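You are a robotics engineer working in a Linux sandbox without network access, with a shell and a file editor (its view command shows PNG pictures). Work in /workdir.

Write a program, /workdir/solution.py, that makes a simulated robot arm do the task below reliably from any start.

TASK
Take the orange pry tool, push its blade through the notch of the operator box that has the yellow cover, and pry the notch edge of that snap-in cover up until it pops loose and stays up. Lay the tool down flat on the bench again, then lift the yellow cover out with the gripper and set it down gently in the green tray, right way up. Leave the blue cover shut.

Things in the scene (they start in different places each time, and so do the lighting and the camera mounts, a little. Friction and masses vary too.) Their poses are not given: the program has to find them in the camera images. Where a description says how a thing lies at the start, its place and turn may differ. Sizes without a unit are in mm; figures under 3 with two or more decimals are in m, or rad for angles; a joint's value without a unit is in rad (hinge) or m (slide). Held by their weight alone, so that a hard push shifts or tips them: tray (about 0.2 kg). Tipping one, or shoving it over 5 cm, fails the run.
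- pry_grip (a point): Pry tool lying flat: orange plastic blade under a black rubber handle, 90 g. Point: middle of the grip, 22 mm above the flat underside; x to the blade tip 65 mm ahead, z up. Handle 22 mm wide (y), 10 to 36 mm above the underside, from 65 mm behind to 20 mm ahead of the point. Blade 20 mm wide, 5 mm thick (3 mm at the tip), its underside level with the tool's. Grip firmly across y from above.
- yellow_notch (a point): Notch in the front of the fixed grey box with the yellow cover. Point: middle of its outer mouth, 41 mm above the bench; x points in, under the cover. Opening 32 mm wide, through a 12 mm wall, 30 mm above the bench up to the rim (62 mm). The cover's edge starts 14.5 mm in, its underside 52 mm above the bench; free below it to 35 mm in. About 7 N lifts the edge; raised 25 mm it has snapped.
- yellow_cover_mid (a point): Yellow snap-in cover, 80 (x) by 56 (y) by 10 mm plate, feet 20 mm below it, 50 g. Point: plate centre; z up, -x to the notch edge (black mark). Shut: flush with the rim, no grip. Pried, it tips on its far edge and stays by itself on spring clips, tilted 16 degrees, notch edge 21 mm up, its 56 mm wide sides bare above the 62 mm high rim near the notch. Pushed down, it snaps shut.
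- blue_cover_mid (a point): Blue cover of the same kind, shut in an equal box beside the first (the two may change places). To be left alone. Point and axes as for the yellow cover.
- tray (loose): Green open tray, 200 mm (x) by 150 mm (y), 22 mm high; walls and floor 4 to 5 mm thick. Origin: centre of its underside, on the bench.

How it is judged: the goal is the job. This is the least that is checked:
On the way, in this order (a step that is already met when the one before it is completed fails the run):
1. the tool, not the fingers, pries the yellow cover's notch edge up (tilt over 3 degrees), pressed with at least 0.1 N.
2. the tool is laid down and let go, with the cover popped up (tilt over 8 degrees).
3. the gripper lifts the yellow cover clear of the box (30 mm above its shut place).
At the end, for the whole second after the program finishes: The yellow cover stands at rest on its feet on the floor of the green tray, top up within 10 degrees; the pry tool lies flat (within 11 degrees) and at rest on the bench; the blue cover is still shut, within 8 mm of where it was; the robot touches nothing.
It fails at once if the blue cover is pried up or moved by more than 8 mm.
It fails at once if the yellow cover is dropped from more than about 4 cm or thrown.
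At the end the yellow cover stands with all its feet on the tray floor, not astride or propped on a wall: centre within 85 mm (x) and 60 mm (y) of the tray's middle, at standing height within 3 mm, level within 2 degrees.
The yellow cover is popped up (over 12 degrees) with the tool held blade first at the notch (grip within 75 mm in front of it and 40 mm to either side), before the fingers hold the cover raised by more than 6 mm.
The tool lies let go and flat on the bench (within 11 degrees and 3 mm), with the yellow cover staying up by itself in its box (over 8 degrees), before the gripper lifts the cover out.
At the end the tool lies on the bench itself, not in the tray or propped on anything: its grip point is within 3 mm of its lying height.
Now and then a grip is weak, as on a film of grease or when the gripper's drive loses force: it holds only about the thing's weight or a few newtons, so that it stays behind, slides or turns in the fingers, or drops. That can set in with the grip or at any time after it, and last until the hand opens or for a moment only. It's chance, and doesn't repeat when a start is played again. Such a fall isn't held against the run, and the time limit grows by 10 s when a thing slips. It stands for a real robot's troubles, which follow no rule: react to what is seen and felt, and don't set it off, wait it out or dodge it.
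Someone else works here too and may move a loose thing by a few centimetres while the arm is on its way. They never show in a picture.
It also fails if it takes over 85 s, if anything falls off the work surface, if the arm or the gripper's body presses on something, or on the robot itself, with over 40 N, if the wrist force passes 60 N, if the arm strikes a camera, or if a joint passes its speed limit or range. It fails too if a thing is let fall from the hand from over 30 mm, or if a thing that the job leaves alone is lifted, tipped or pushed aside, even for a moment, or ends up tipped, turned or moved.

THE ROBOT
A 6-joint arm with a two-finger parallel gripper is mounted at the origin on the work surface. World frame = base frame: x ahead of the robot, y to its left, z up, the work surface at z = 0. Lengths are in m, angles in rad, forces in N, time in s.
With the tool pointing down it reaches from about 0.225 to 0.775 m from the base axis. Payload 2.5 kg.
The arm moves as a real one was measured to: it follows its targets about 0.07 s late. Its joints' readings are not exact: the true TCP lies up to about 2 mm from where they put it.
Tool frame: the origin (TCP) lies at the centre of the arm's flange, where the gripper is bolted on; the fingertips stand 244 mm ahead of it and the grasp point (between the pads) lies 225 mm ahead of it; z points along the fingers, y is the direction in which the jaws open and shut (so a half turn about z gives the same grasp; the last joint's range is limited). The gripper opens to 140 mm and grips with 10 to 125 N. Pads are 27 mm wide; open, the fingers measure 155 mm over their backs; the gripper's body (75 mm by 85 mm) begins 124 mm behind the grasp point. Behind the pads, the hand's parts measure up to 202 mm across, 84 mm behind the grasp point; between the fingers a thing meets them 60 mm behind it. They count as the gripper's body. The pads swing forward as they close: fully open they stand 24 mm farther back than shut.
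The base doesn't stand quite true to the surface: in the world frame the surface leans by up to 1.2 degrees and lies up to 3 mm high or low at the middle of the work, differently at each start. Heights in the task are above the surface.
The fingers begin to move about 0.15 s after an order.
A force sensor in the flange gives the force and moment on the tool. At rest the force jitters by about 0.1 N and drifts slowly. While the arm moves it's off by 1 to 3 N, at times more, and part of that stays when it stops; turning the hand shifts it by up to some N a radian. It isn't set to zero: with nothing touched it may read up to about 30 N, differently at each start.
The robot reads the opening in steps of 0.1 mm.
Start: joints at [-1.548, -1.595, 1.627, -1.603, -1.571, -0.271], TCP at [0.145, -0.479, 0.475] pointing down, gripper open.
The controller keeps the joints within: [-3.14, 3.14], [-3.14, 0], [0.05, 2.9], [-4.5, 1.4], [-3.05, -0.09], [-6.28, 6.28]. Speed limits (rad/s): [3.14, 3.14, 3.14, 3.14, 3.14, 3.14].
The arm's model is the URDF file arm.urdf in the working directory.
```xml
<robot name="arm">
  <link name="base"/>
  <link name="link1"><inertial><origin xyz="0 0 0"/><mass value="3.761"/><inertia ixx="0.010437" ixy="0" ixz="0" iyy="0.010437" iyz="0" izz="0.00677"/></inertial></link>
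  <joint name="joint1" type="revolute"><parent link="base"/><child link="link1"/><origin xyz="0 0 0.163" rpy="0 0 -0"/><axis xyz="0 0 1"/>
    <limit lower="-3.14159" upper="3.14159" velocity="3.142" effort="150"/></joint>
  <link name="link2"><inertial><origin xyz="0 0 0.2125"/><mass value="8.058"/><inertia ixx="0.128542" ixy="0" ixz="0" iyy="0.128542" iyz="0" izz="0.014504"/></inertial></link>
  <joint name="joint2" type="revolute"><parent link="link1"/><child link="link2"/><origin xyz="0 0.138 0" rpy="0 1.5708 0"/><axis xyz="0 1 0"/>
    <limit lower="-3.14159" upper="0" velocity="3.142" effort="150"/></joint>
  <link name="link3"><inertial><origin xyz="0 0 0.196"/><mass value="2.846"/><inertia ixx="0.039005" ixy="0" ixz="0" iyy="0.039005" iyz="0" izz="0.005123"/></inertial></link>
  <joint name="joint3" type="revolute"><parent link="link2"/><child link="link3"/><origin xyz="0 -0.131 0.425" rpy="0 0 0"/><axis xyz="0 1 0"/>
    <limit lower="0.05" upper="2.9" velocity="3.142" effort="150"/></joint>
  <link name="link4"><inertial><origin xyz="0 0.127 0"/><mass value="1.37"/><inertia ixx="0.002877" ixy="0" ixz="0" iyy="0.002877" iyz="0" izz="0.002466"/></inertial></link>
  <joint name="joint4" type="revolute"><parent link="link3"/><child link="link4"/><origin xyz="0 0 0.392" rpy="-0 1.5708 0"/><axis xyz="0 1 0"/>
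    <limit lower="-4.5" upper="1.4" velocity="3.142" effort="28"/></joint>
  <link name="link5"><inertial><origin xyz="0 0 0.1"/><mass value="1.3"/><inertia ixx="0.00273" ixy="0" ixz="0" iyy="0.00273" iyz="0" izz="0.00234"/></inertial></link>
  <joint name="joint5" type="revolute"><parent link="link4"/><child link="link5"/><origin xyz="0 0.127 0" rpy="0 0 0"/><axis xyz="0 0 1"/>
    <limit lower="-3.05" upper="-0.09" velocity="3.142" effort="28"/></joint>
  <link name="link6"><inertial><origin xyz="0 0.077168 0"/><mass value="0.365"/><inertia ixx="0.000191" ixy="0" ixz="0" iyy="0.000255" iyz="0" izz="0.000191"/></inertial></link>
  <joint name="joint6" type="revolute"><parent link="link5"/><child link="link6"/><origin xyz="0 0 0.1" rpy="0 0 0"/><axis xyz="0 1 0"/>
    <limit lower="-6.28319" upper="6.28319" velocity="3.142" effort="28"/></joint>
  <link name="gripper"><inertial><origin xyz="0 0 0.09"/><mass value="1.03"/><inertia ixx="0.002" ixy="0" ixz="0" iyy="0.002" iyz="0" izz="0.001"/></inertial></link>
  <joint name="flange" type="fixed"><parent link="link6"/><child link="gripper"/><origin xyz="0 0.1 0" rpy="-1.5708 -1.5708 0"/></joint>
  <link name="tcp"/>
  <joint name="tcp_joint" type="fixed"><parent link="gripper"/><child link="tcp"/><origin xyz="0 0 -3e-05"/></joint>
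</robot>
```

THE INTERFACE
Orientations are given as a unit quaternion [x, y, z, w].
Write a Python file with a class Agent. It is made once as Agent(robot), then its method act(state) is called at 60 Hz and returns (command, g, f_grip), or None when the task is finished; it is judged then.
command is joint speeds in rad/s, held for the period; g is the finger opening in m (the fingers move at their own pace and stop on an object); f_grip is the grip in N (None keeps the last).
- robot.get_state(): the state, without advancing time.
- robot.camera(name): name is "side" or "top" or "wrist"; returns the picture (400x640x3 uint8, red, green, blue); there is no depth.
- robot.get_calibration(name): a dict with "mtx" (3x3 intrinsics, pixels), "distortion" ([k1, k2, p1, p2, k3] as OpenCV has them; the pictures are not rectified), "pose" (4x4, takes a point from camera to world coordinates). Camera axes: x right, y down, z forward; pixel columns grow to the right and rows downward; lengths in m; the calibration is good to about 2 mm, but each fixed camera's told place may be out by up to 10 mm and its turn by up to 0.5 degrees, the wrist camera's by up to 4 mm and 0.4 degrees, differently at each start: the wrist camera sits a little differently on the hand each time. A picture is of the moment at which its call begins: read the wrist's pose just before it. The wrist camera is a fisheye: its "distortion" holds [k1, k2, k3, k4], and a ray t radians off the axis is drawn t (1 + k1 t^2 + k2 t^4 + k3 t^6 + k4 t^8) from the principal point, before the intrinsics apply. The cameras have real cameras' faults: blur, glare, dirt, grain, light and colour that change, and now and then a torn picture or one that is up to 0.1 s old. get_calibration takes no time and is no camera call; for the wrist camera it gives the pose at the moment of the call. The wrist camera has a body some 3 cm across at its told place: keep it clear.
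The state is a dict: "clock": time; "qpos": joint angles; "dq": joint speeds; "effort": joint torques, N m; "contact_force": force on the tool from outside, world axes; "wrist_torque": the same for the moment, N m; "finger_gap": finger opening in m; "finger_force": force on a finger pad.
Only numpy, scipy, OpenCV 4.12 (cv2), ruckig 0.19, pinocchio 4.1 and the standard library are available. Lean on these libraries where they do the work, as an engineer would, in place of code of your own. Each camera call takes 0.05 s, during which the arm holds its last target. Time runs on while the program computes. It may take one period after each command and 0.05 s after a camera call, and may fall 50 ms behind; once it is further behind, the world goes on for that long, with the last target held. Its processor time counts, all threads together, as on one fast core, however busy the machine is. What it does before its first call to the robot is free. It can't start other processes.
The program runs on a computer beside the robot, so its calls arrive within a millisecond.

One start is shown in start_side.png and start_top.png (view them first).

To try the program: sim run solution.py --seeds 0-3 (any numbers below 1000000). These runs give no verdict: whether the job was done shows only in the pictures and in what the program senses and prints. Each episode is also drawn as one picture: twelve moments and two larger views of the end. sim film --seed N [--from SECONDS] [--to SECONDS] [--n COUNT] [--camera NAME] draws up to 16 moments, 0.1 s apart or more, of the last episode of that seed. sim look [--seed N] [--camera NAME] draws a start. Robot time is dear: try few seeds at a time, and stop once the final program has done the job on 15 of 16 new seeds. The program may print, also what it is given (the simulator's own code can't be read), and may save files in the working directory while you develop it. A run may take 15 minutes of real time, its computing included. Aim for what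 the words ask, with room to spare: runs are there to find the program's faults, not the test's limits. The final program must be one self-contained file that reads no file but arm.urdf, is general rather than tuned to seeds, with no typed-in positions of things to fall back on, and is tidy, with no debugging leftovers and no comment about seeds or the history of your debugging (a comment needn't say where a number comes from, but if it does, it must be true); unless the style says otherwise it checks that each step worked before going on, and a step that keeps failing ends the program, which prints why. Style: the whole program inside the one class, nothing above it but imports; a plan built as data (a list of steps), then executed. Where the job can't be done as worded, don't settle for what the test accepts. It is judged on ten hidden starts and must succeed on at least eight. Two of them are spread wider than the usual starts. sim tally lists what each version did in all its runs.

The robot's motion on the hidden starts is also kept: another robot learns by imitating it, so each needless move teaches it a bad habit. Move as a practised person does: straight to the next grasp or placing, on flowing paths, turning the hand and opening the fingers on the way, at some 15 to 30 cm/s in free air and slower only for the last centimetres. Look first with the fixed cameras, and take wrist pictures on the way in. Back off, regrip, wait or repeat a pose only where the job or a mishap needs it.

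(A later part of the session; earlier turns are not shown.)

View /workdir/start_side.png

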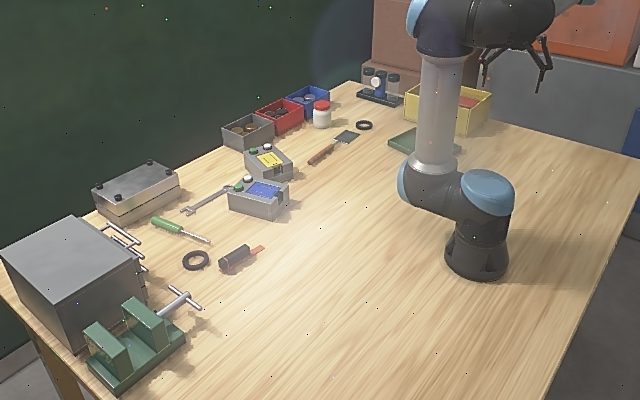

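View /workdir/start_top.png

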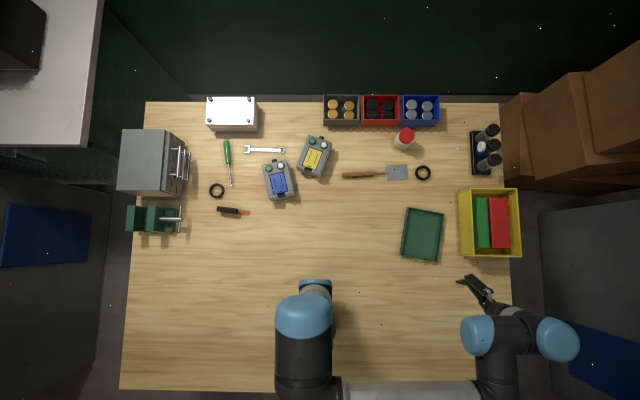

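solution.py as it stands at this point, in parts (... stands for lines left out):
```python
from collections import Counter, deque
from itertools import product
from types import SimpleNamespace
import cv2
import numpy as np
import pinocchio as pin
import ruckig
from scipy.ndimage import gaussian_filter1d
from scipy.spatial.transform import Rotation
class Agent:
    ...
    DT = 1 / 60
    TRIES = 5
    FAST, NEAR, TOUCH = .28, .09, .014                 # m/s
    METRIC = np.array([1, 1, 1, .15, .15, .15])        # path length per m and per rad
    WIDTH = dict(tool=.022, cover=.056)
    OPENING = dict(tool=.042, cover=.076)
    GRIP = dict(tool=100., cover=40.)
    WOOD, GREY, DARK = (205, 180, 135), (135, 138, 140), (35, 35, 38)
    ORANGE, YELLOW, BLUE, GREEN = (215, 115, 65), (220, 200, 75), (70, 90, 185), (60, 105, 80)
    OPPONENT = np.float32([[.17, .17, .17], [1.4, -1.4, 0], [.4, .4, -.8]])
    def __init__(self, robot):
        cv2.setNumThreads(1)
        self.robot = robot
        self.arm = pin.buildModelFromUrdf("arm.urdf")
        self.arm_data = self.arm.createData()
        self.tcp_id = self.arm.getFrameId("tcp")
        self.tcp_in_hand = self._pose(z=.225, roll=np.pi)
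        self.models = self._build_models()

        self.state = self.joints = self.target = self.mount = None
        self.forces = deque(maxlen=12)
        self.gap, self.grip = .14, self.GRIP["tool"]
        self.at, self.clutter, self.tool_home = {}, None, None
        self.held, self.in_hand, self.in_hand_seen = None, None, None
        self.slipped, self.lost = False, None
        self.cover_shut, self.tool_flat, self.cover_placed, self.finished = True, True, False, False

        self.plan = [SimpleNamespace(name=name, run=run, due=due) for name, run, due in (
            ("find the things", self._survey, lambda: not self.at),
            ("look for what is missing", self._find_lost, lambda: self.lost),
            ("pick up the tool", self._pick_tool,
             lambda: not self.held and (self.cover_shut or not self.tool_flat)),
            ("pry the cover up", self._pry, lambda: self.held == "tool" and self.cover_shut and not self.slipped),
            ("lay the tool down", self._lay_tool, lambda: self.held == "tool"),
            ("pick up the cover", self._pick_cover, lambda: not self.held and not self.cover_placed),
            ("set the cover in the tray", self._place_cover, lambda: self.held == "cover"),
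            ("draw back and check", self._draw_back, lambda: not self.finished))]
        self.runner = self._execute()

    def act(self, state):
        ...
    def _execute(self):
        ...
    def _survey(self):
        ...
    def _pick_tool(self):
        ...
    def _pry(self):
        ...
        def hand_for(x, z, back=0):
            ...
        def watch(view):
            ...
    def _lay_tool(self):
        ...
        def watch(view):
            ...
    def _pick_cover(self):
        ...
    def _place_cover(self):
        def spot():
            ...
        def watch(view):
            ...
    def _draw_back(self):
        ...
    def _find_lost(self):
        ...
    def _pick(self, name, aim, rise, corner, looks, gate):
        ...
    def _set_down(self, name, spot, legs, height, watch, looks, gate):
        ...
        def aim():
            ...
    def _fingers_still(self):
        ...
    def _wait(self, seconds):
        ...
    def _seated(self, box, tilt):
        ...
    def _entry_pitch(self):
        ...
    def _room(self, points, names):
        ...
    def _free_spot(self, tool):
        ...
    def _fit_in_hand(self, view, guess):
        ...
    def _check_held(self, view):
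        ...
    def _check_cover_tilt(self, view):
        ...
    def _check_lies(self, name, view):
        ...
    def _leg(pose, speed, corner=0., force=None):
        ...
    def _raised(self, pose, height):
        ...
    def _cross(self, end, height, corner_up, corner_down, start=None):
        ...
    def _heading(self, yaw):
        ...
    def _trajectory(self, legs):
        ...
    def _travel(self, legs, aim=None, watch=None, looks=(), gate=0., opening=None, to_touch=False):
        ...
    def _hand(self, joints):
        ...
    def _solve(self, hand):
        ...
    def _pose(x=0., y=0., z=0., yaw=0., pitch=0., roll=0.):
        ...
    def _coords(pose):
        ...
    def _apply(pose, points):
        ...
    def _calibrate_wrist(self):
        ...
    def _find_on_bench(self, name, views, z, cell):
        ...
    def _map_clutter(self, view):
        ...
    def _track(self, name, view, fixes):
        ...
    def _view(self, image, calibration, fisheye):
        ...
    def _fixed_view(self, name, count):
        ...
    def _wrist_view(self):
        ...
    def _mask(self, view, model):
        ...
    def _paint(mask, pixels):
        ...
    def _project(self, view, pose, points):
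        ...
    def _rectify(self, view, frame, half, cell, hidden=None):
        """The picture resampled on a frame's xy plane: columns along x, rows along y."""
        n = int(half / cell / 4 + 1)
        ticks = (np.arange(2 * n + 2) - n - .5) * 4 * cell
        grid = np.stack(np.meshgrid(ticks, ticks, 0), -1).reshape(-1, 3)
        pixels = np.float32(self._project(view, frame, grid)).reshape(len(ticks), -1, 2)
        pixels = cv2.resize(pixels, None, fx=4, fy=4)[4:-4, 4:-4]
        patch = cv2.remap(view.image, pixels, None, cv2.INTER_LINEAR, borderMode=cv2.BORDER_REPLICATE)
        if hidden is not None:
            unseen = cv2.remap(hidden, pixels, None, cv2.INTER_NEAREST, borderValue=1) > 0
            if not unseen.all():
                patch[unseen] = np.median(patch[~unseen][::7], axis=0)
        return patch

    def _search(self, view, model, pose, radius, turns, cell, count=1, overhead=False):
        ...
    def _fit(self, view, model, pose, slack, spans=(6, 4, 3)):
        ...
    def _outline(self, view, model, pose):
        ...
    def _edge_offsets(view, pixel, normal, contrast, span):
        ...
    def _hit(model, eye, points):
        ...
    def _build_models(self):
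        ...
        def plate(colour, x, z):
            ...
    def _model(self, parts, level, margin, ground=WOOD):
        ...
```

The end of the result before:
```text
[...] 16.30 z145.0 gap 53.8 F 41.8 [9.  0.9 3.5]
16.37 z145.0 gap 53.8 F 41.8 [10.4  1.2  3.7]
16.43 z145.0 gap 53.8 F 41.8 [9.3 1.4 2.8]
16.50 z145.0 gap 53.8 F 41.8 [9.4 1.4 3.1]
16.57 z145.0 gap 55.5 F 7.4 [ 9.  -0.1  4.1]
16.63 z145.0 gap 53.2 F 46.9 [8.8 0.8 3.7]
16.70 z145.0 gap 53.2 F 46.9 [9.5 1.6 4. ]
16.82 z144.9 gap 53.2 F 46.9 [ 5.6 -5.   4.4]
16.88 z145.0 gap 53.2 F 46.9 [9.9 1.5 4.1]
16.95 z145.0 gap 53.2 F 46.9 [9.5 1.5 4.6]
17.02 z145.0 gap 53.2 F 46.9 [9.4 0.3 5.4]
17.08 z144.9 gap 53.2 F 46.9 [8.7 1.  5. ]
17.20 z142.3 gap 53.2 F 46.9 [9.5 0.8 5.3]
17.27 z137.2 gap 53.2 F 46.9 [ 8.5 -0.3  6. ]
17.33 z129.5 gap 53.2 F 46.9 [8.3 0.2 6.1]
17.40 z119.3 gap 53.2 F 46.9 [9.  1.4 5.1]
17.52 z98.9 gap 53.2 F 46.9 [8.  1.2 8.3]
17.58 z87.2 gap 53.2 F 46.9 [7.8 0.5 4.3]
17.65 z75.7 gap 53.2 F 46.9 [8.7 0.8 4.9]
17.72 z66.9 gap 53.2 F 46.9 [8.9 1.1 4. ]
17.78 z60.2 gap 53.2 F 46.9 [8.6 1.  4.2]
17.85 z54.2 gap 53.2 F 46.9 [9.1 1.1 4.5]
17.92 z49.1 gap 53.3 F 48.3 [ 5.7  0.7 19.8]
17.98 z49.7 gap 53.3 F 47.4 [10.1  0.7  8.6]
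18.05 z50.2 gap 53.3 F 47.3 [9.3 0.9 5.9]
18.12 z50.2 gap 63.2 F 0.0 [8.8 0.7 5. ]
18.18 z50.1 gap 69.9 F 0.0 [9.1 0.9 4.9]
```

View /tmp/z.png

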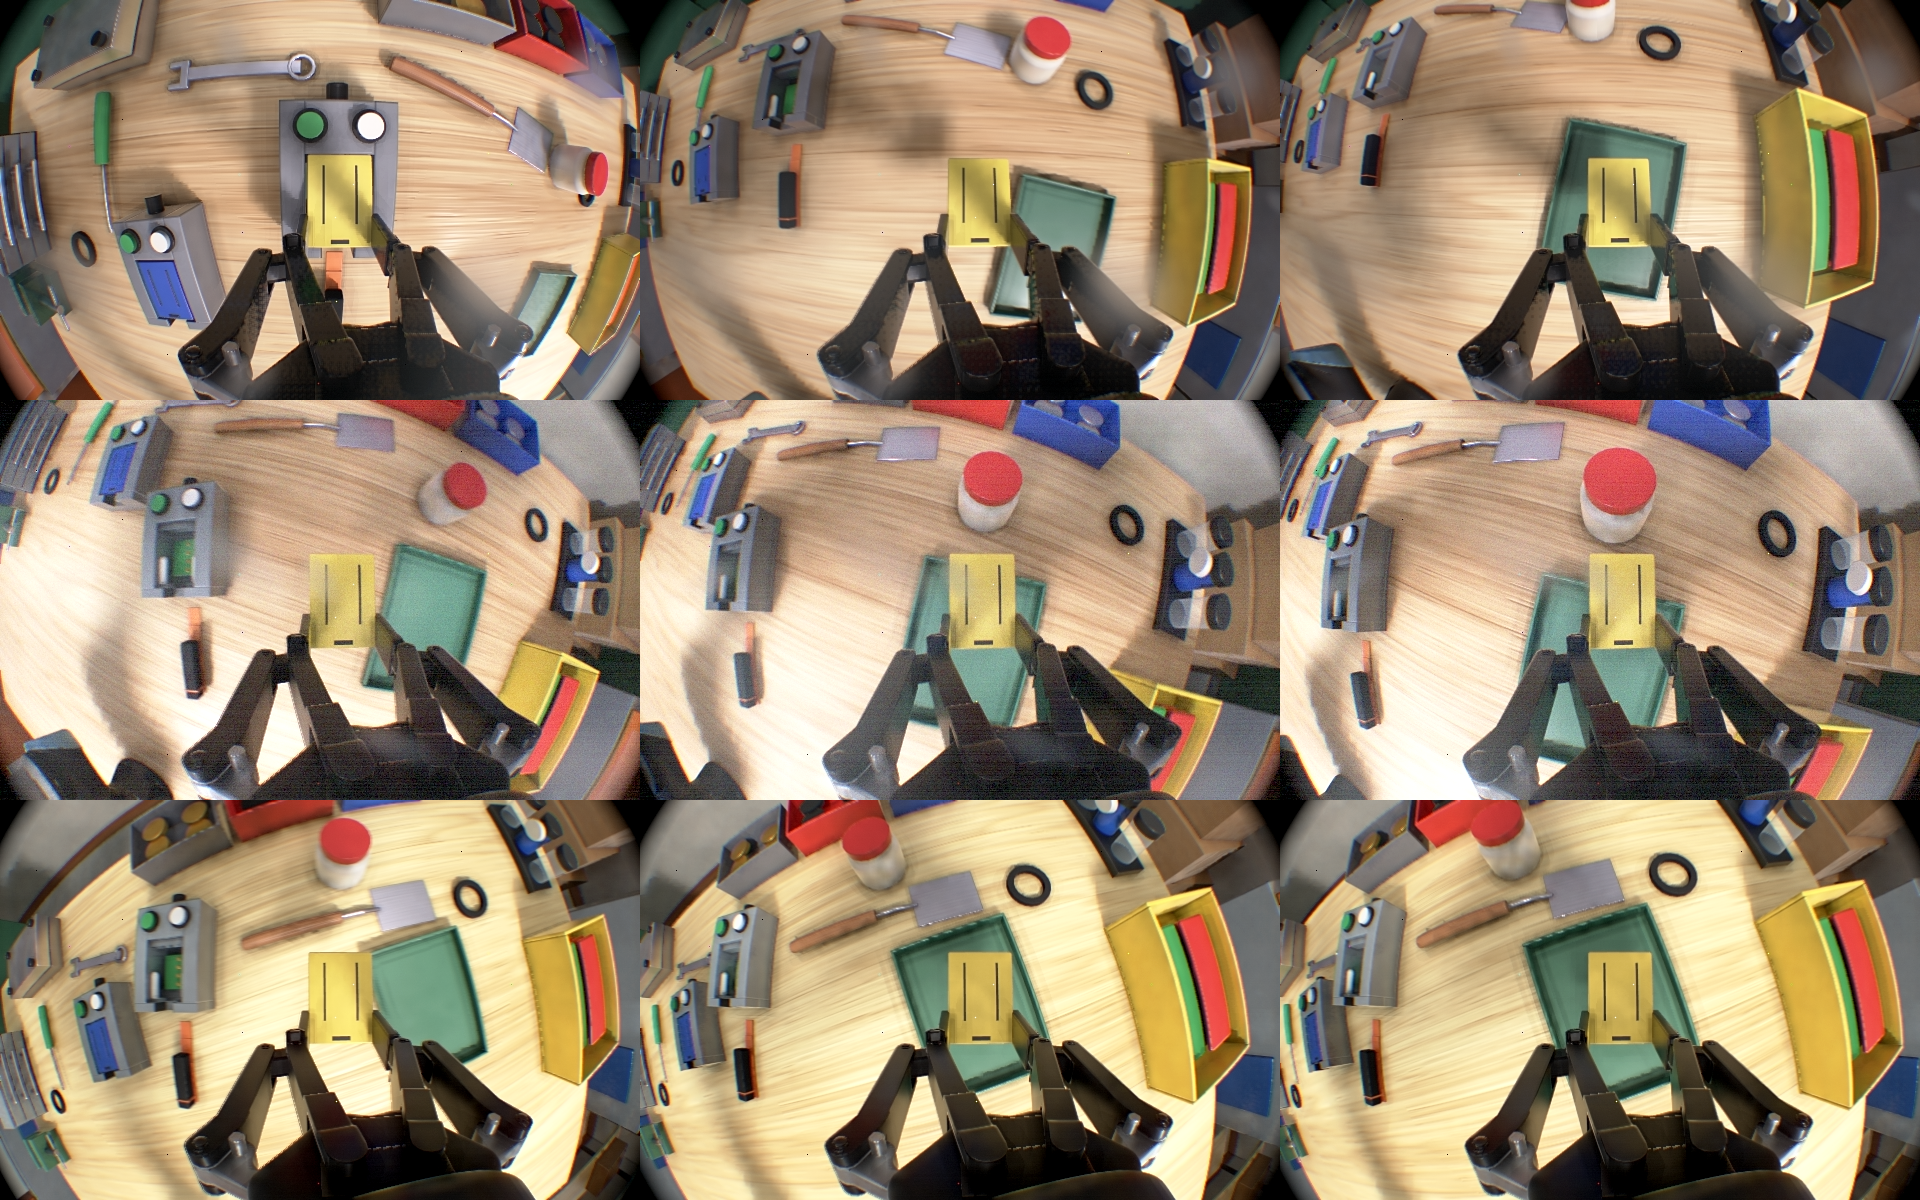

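```bash
cd /workdir; cat > dev/replay.py <<'E'
import sys;sys.path.insert(0,'.')
import pickle,numpy as np,cv2,time
from solution import Agent
np.set_printoptions(precision=1,suppress=True,linewidth=200)
U=np.array([1e3]*3+[57.3]*3)
class R:
    p=None
    def get_state(s): return s.p['st']
    def get_calibration(s,n): return s.p['cal']
    def camera(s,n): return s.p['im']
r=R();a=Agent(r)
def load(s): return pickle.load(open(f'data/runs/s{s}.pkl','rb'))
def view(p):
    r.p=p;a.held,a.in_hand,a.at,a.mount=p['held'],p['in_hand'],dict(p['at']),p['mount']
    return a._wrist_view() if p['cam']=='wrist' else a._fixed_view(p['cam'],1)
E
cat > dev/t_h.py <<'E'
from replay import *
L,P=load(7)
v=view(P[3]);o=cv2.resize(P[3]['im'][:,:,::-1],None,fx=2.8,fy=2.8,interpolation=cv2.INTER_CUBIC);t=view(P[1])
cv2.imwrite('/tmp/z.png',np.vstack([o[150:],cv2.resize(P[1]['im'][:,:,::-1],None,fx=2.8,fy=2.8,interpolation=cv2.INTER_CUBIC)[250:750]]))
E
python3 dev/t_h.py
```

View /tmp/z.png

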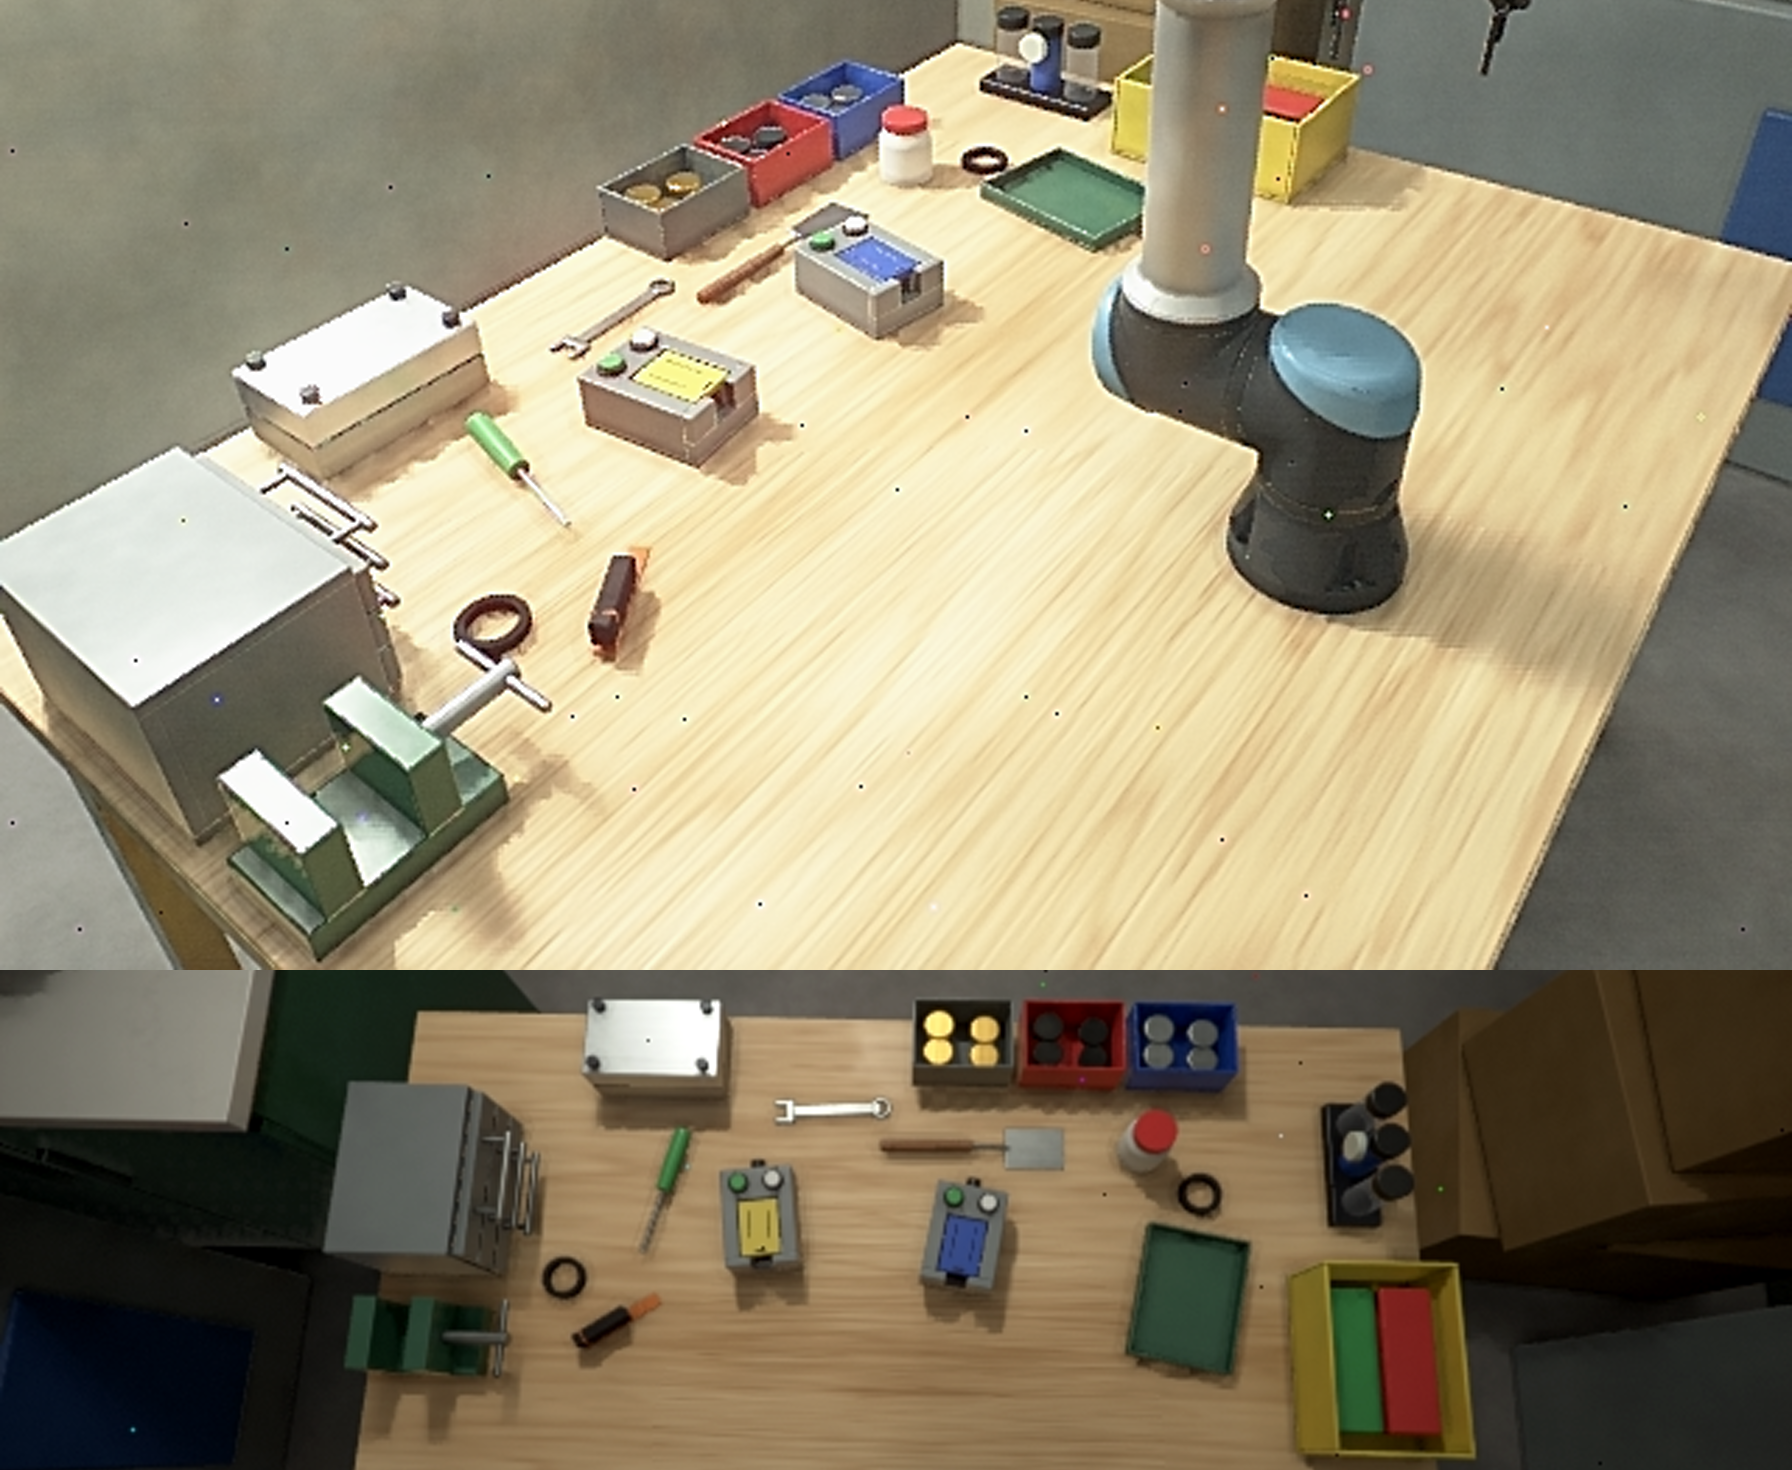

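```bash
cd /workdir; cat > dev/t_h2.py <<'E'
from replay import *
L,P=load(7)
def ray(c,u,v):
    n=cv2.undistortPoints(np.float64([[[u/2.8,v/2.8]]]),c['mtx'],c['distortion'])[0,0];d=c['pose'][:3,:3]@[*n,1];return c['pose'][:3,3],d/np.linalg.norm(d)
for name,s,t in (('jar',(904,119),(1155,1130)),('viseT',(510,668),(503,1338)),('cabinet',(352,572),(455,1252)),('bin',(1297,122),(1297,1455)),('whitebtn',(644,338),(772,1178)),('ring',(493,620),(564,1277)),('scr',(497,445),(675,1160))):
    A=0;b=0
    for o,d in (ray(P[3]['cal'],s[0],s[1]+150),ray(P[1]['cal'],t[0],t[1]-970+250)):
        M=np.eye(3)-np.outer(d,d);A=A+M;b=b+M@o
    print(name,np.linalg.solve(A,b)*1000)
I=[]
for s in range(13):
    L,P=load(s);v=view(P[1]);a.at=P[4]['at'];c=a._map_clutter(v)
    im=a._rectify(type(v)(**{**v.__dict__,'image':np.float32(P[1]['im'])}),a._pose(.4,0,.01),.6,.005);im=(im*200/np.percentile(im,80)).clip(0,255).astype(np.uint8)
    im[c.room==0]=(255,0,255);I.append(cv2.resize(im[:,70:220].transpose(1,0,2)[::-1,::-1],None,fx=2.4,fy=2.4))
cv2.imwrite('/tmp/z.png',np.vstack([np.hstack(I[i*3:i*3+3]) for i in range(4)])[:,:,::-1])
E
python3 dev/t_h2.py
```

View /tmp/z.png

```text
jar [ 746.5 -369.    74. ]
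viseT [418.4 550.7  67.9]
cabinet [525.3 593.4 142.6]
bin [ 284.  -523.7  128.3]
whitebtn [662.9 182.5  69. ]
ring [520.6 498.9  12.9]
scr [708.6 346.2  13.6]
```

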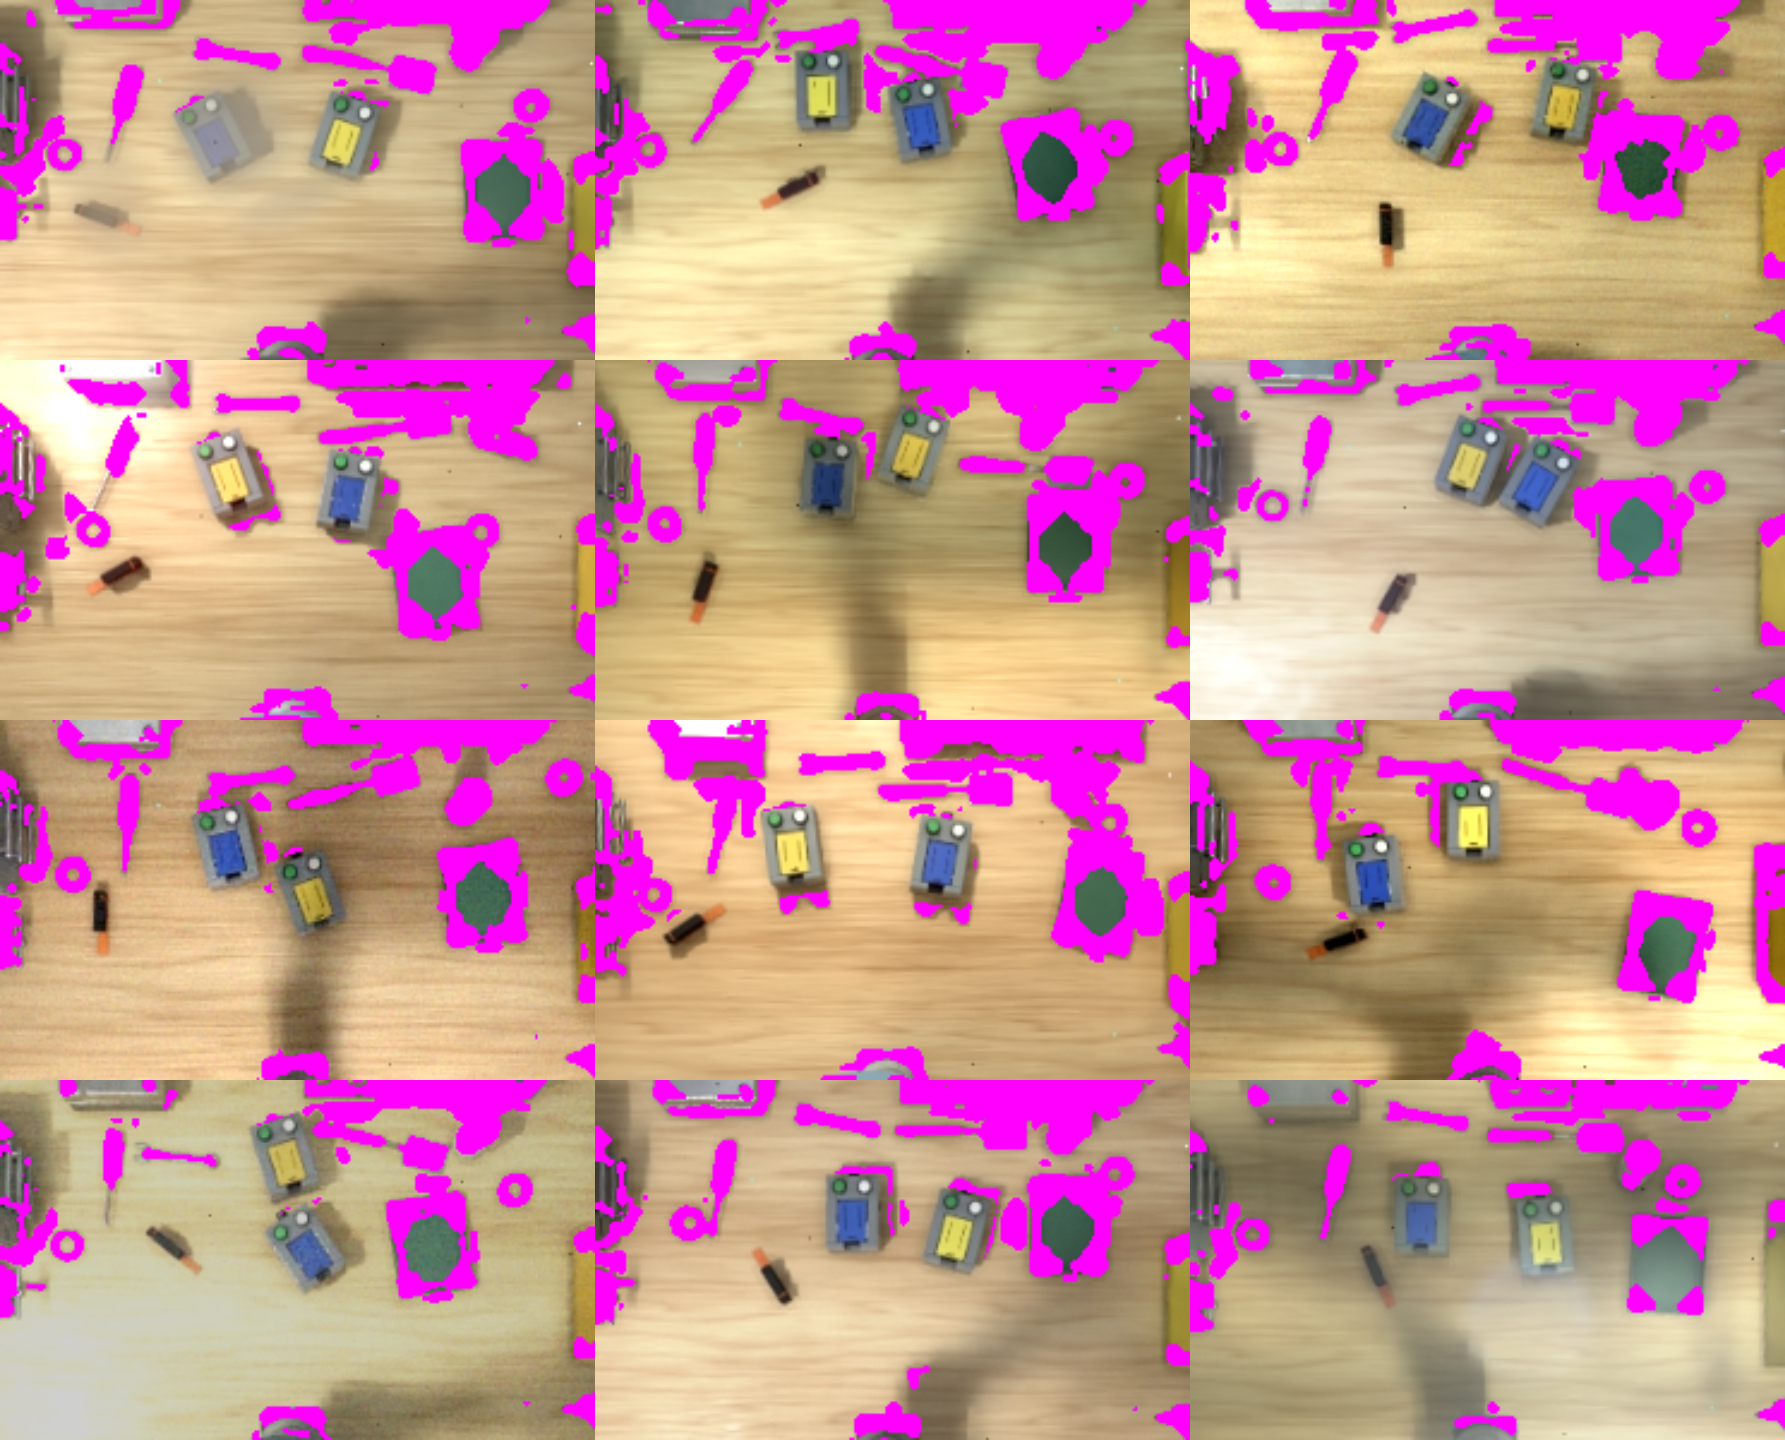

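```bash
cd /workdir; python3 - <<'E'
s=open('solution.py').read()
a=s.index("        if hidden is not None:\n            unseen");b=s.index("        return patch\n")
s=s[:a]+'''        if hidden is not None and hidden.any():
            unseen = cv2.remap(hidden, pixels, None, cv2.INTER_NEAREST, borderValue=1) > 0
            seen = np.float32(~unseen)[..., None]
            near = np.dstack([patch * seen, seen])
            near = cv2.GaussianBlur(near, (0, 0), 2) + .01 * cv2.blur(near, (21, 21)) + 1e-5 * near.mean((0, 1))
            patch[unseen] = near[unseen, :3] / (near[unseen, 3:] + 1e-12)
'''+s[b:]
open('solution.py','w').write(s)
E
cat > dev/t_trk.py <<'E'
from replay import *
import collections
names={'pick up the tool':'tool','pry the cover up':'yellow','set the cover in the tray':'tray','pick up the cover':'cover'}
want=sys.argv[1].split(',')
for s in sys.argv[2:]:
    L,P=load(s)
    for name in want:
        Q=[p for p in P if p['cam']=='wrist' and names.get(p['step'])==name and (name in('yellow','tray'))==bool(p['held']) and p['mount'] is not None]
        if not Q:continue
        if name=='yellow':Q=Q[:-1]
        ref=a._coords(P[P.index(Q[-1]) if 0 else [i for i,p in enumerate(P) if p is Q[-1]][0]+1]['at'][name]);o=''
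        for p in Q:
            v=view(p);a.at[name]=P[4]['at'][name] if name!='cover' and p is Q[0] else a.at[name];t=time.time();a._track(name,v,[]);t=time.time()-t
            sc,su,c=a.note;o+=' | %.2f %.2f %s'%(sc,su,((c-ref)*U)[:4].round().astype(int))
        print(s,name,'%.0fms'%(t*1e3),o)
E
python3 dev/t_trk.py tray $(seq 0 12);python3 dev/t_trk.py yellow $(seq 0 12); python3 dev/t_trk.py tool $(seq 0 12)
```

```text
0 tray 13ms  | 0.79 0.96 [ 1 -2 -1  0] | 0.78 1.00 [0 0 0 0] | 0.79 1.00 [0 0 0 0]
1 tray 10ms  | 0.80 0.96 [ 2 -1  0  0] | 0.77 1.00 [0 0 1 0] | 0.88 1.00 [ 0  0 -1  0]
2 tray 11ms  | 0.79 1.00 [ 0 -1  1  0] | 0.70 1.00 [0 0 1 0] | 0.86 1.00 [ 0  0 -1  0]
3 tray 16ms  | 0.66 0.00 [-55   4   6  -6] | 0.64 0.34 [  3 -20   8 -18] | 0.79 0.97 [0 0 0 0] | 0.78 0.95 [0 0 0 0]
4 tray 15ms  | 0.74 1.00 [ 1 -1  2  0] | 0.74 1.00 [0 0 0 0] | 0.81 1.00 [-1  0  0  0] | 0.81 1.00 [-1  0  0  0] | 0.81 1.00 [0 0 0 0]
5 tray 11ms  | 0.80 0.91 [1 0 0 0] | 0.85 0.98 [0 0 1 0] | 0.89 1.00 [0 0 0 0]
6 tray 15ms  | 0.84 0.98 [ 1 -1 -1  0] | 0.73 0.98 [0 1 1 0] | 0.68 1.00 [0 0 0 0] | 0.71 0.00 [-10 -28   0  17] | 0.71 0.00 [  0 -22   0  11] | 0.74 1.00 [0 0 0 0] | 0.71 0.24 [-10 -14   5  11] | 0.67 1.00 [0 0 0 0]
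7 tray 10ms  | 0.83 0.91 [ 1 -2  1  0] | 0.75 1.00 [0 0 0 0] | 0.78 1.00 [0 0 0 0]
8 tray 13ms  | 0.72 0.57 [ 7  9 14 -3] | 0.71 0.86 [0 0 0 0] | 0.82 0.95 [0 0 0 0]
9 tray 11ms  | 0.66 0.00 [-53   1   2  -5] | 0.65 0.26 [  2 -23 -17 -15] | 0.84 0.96 [-1  1  2  1]
10 tray 15ms  | 0.86 0.85 [ 1 -1  1  0] | 0.81 0.97 [0 0 1 0] | 0.85 0.95 [0 0 0 0]
12 tray 12ms  | 0.72 1.00 [ 3 -8 -8  0] | 0.74 0.98 [0 0 0 0] | 0.79 1.00 [0 0 0 0]
0 yellow 8ms  | 0.20 0.00 [ 25 -44  -2   4] | 0.68 0.72 [  1  -7 -11   0] | 0.77 0.73 [-1  0  0  0] | 0.68 0.68 [0 0 0 0]
1 yellow 9ms  | 0.82 0.85 [ 2  0 -2  0] | 0.87 0.65 [ 1 -4 -4 -1] | 0.84 0.80 [-1 -1  1  0] | 0.78 0.82 [0 0 0 0]
2 yellow 8ms  | 0.84 0.79 [ 2  1 -1  0] | 0.81 0.92 [0 0 1 0] | 0.84 0.88 [-1  0  1  0] | 0.80 0.69 [ 0  0 -1  0]
3 yellow 8ms  | 0.78 0.79 [ 3 -2 -1 -1] | 0.89 0.66 [ 0 -1  0  0] | 0.83 0.78 [-1 -1  0  0] | 0.74 0.69 [0 1 0 0]
4 yellow 9ms  | 0.86 0.59 [ 3 -2  0  1] | 0.87 0.52 [  4 -11 -15  -1] | 0.80 0.80 [-1  0  1 -1] | 0.76 0.78 [ 0  0 -1  0]
5 yellow 9ms  | 0.86 0.86 [ 3 -1 -1  0] | 0.87 0.80 [ 1 -2 -2 -1] | 0.80 0.90 [-1  0  1  0] | 0.76 0.78 [0 1 0 0]
6 yellow 9ms  | 0.76 0.57 [ 1 -2  2  1] | 0.88 0.65 [ 0 -3 -1  1] | 0.86 0.70 [ 1 -3 -5  0] | 0.80 0.64 [0 1 0 0]
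7 yellow 8ms  | 0.57 0.87 [1 1 4 0] | 0.83 0.96 [ 0 -2 -1  0] | 0.82 0.83 [0 0 0 0] | 0.75 0.71 [0 1 0 0]
8 yellow 8ms  | 0.86 0.82 [2 0 1 0] | 0.87 0.59 [ 2 -4 -4 -1] | 0.83 0.83 [-1 -1  1 -1] | 0.77 0.85 [ 0  0 -1  0]
9 yellow 8ms  | 0.87 0.51 [  9  -5 -12   1] | 0.86 0.98 [0 0 0 0] | 0.87 1.00 [0 0 0 0] | 0.82 1.00 [0 0 0 0]
10 yellow 8ms  | 0.84 0.86 [ 2 -3 -1  1] | 0.86 0.65 [ 2 -2 -2  1] | 0.84 0.83 [-1  0  1 -1] | 0.78 0.80 [0 1 0 0]
12 yellow 8ms  | 0.59 0.86 [0 3 7 0] | 0.79 0.89 [ 1 -3 -3  0] | 0.81 0.70 [0 0 0 0] | 0.78 0.64 [0 1 1 0]
0 tool 19ms  | 0.58 0.77 [ 0 -5  9 -1] | 0.67 0.75 [ 0 -1  1  0] | 0.76 0.80 [0 0 0 0] | 0.75 0.81 [0 0 0 0]
1 tool 19ms  | 0.89 0.71 [-1  2  0  0] | 0.89 0.81 [ 0  0 -2  0] | 0.88 0.92 [0 0 1 0] | 0.86 0.87 [0 0 0 0]
2 tool 24ms  | 0.57 0.39 [-18  10 -28 344] | 0.81 0.73 [ 0  1 -1  0] | 0.83 0.89 [0 0 0 0] | 0.81 0.89 [0 0 0 0]
3 tool 19ms  | 0.84 0.72 [-2  3 -2  0] | 0.88 0.75 [-1  1  1  0] | 0.86 0.89 [0 0 0 0] | 0.83 0.89 [0 0 0 0]
4 tool 19ms  | 0.92 0.67 [-2  1 -1  0] | 0.91 0.74 [0 0 1 0] | 0.92 0.91 [0 0 0 0] | 0.87 0.90 [0 0 0 0]
5 tool 19ms  | 0.88 0.73 [-2  1  0  0] | 0.88 0.75 [-1  0  1  0] | 0.87 0.88 [0 0 1 0] | 0.83 0.90 [ 0  0 -1  0]
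6 tool 19ms  | 0.94 0.64 [-1 -1  1 -1] | 0.88 0.71 [ 0 -1  3  0] | 0.91 0.89 [ 1  0 -2  0] | 0.87 0.88 [0 0 0 0]
7 tool 19ms  | 0.60 0.85 [-1  2 -1  1] | 0.85 0.90 [-1  1  0  1] | 0.86 0.87 [0 0 0 0] | 0.86 0.86 [0 0 0 0]
8 tool 19ms  | 0.89 0.70 [-10 -11  -3   0] | 0.89 0.75 [ 0  1 -1  0] | 0.90 0.90 [0 0 0 0] | 0.88 0.91 [0 0 0 0]
9 tool 19ms  | 0.50 0.97 [19 10  5 -1] | 0.78 0.75 [ 0  0 -1  0] | 0.83 0.84 [0 0 0 0] | 0.79 0.88 [0 0 0 0]
10 tool 20ms  | 0.86 0.66 [ 0  4 -4  0] | 0.88 0.89 [ 0  1 -2  0] | 0.89 0.92 [0 0 1 0] | 0.87 0.90 [0 0 0 0]
11 tool 19ms  | 0.67 0.89 [-2  0  3 -1] | 0.90 0.75 [ 0  1 -1  0] | 0.88 0.88 [ 0  0 -1  0] | 0.86 0.90 [0 0 0 0]
12 tool 19ms  | 0.65 0.97 [-1 -1  4  2] | 0.80 0.97 [0 0 2 0] | 0.84 0.90 [ 0  0 -1  0] | 0.88 0.87 [0 0 0 0]
```

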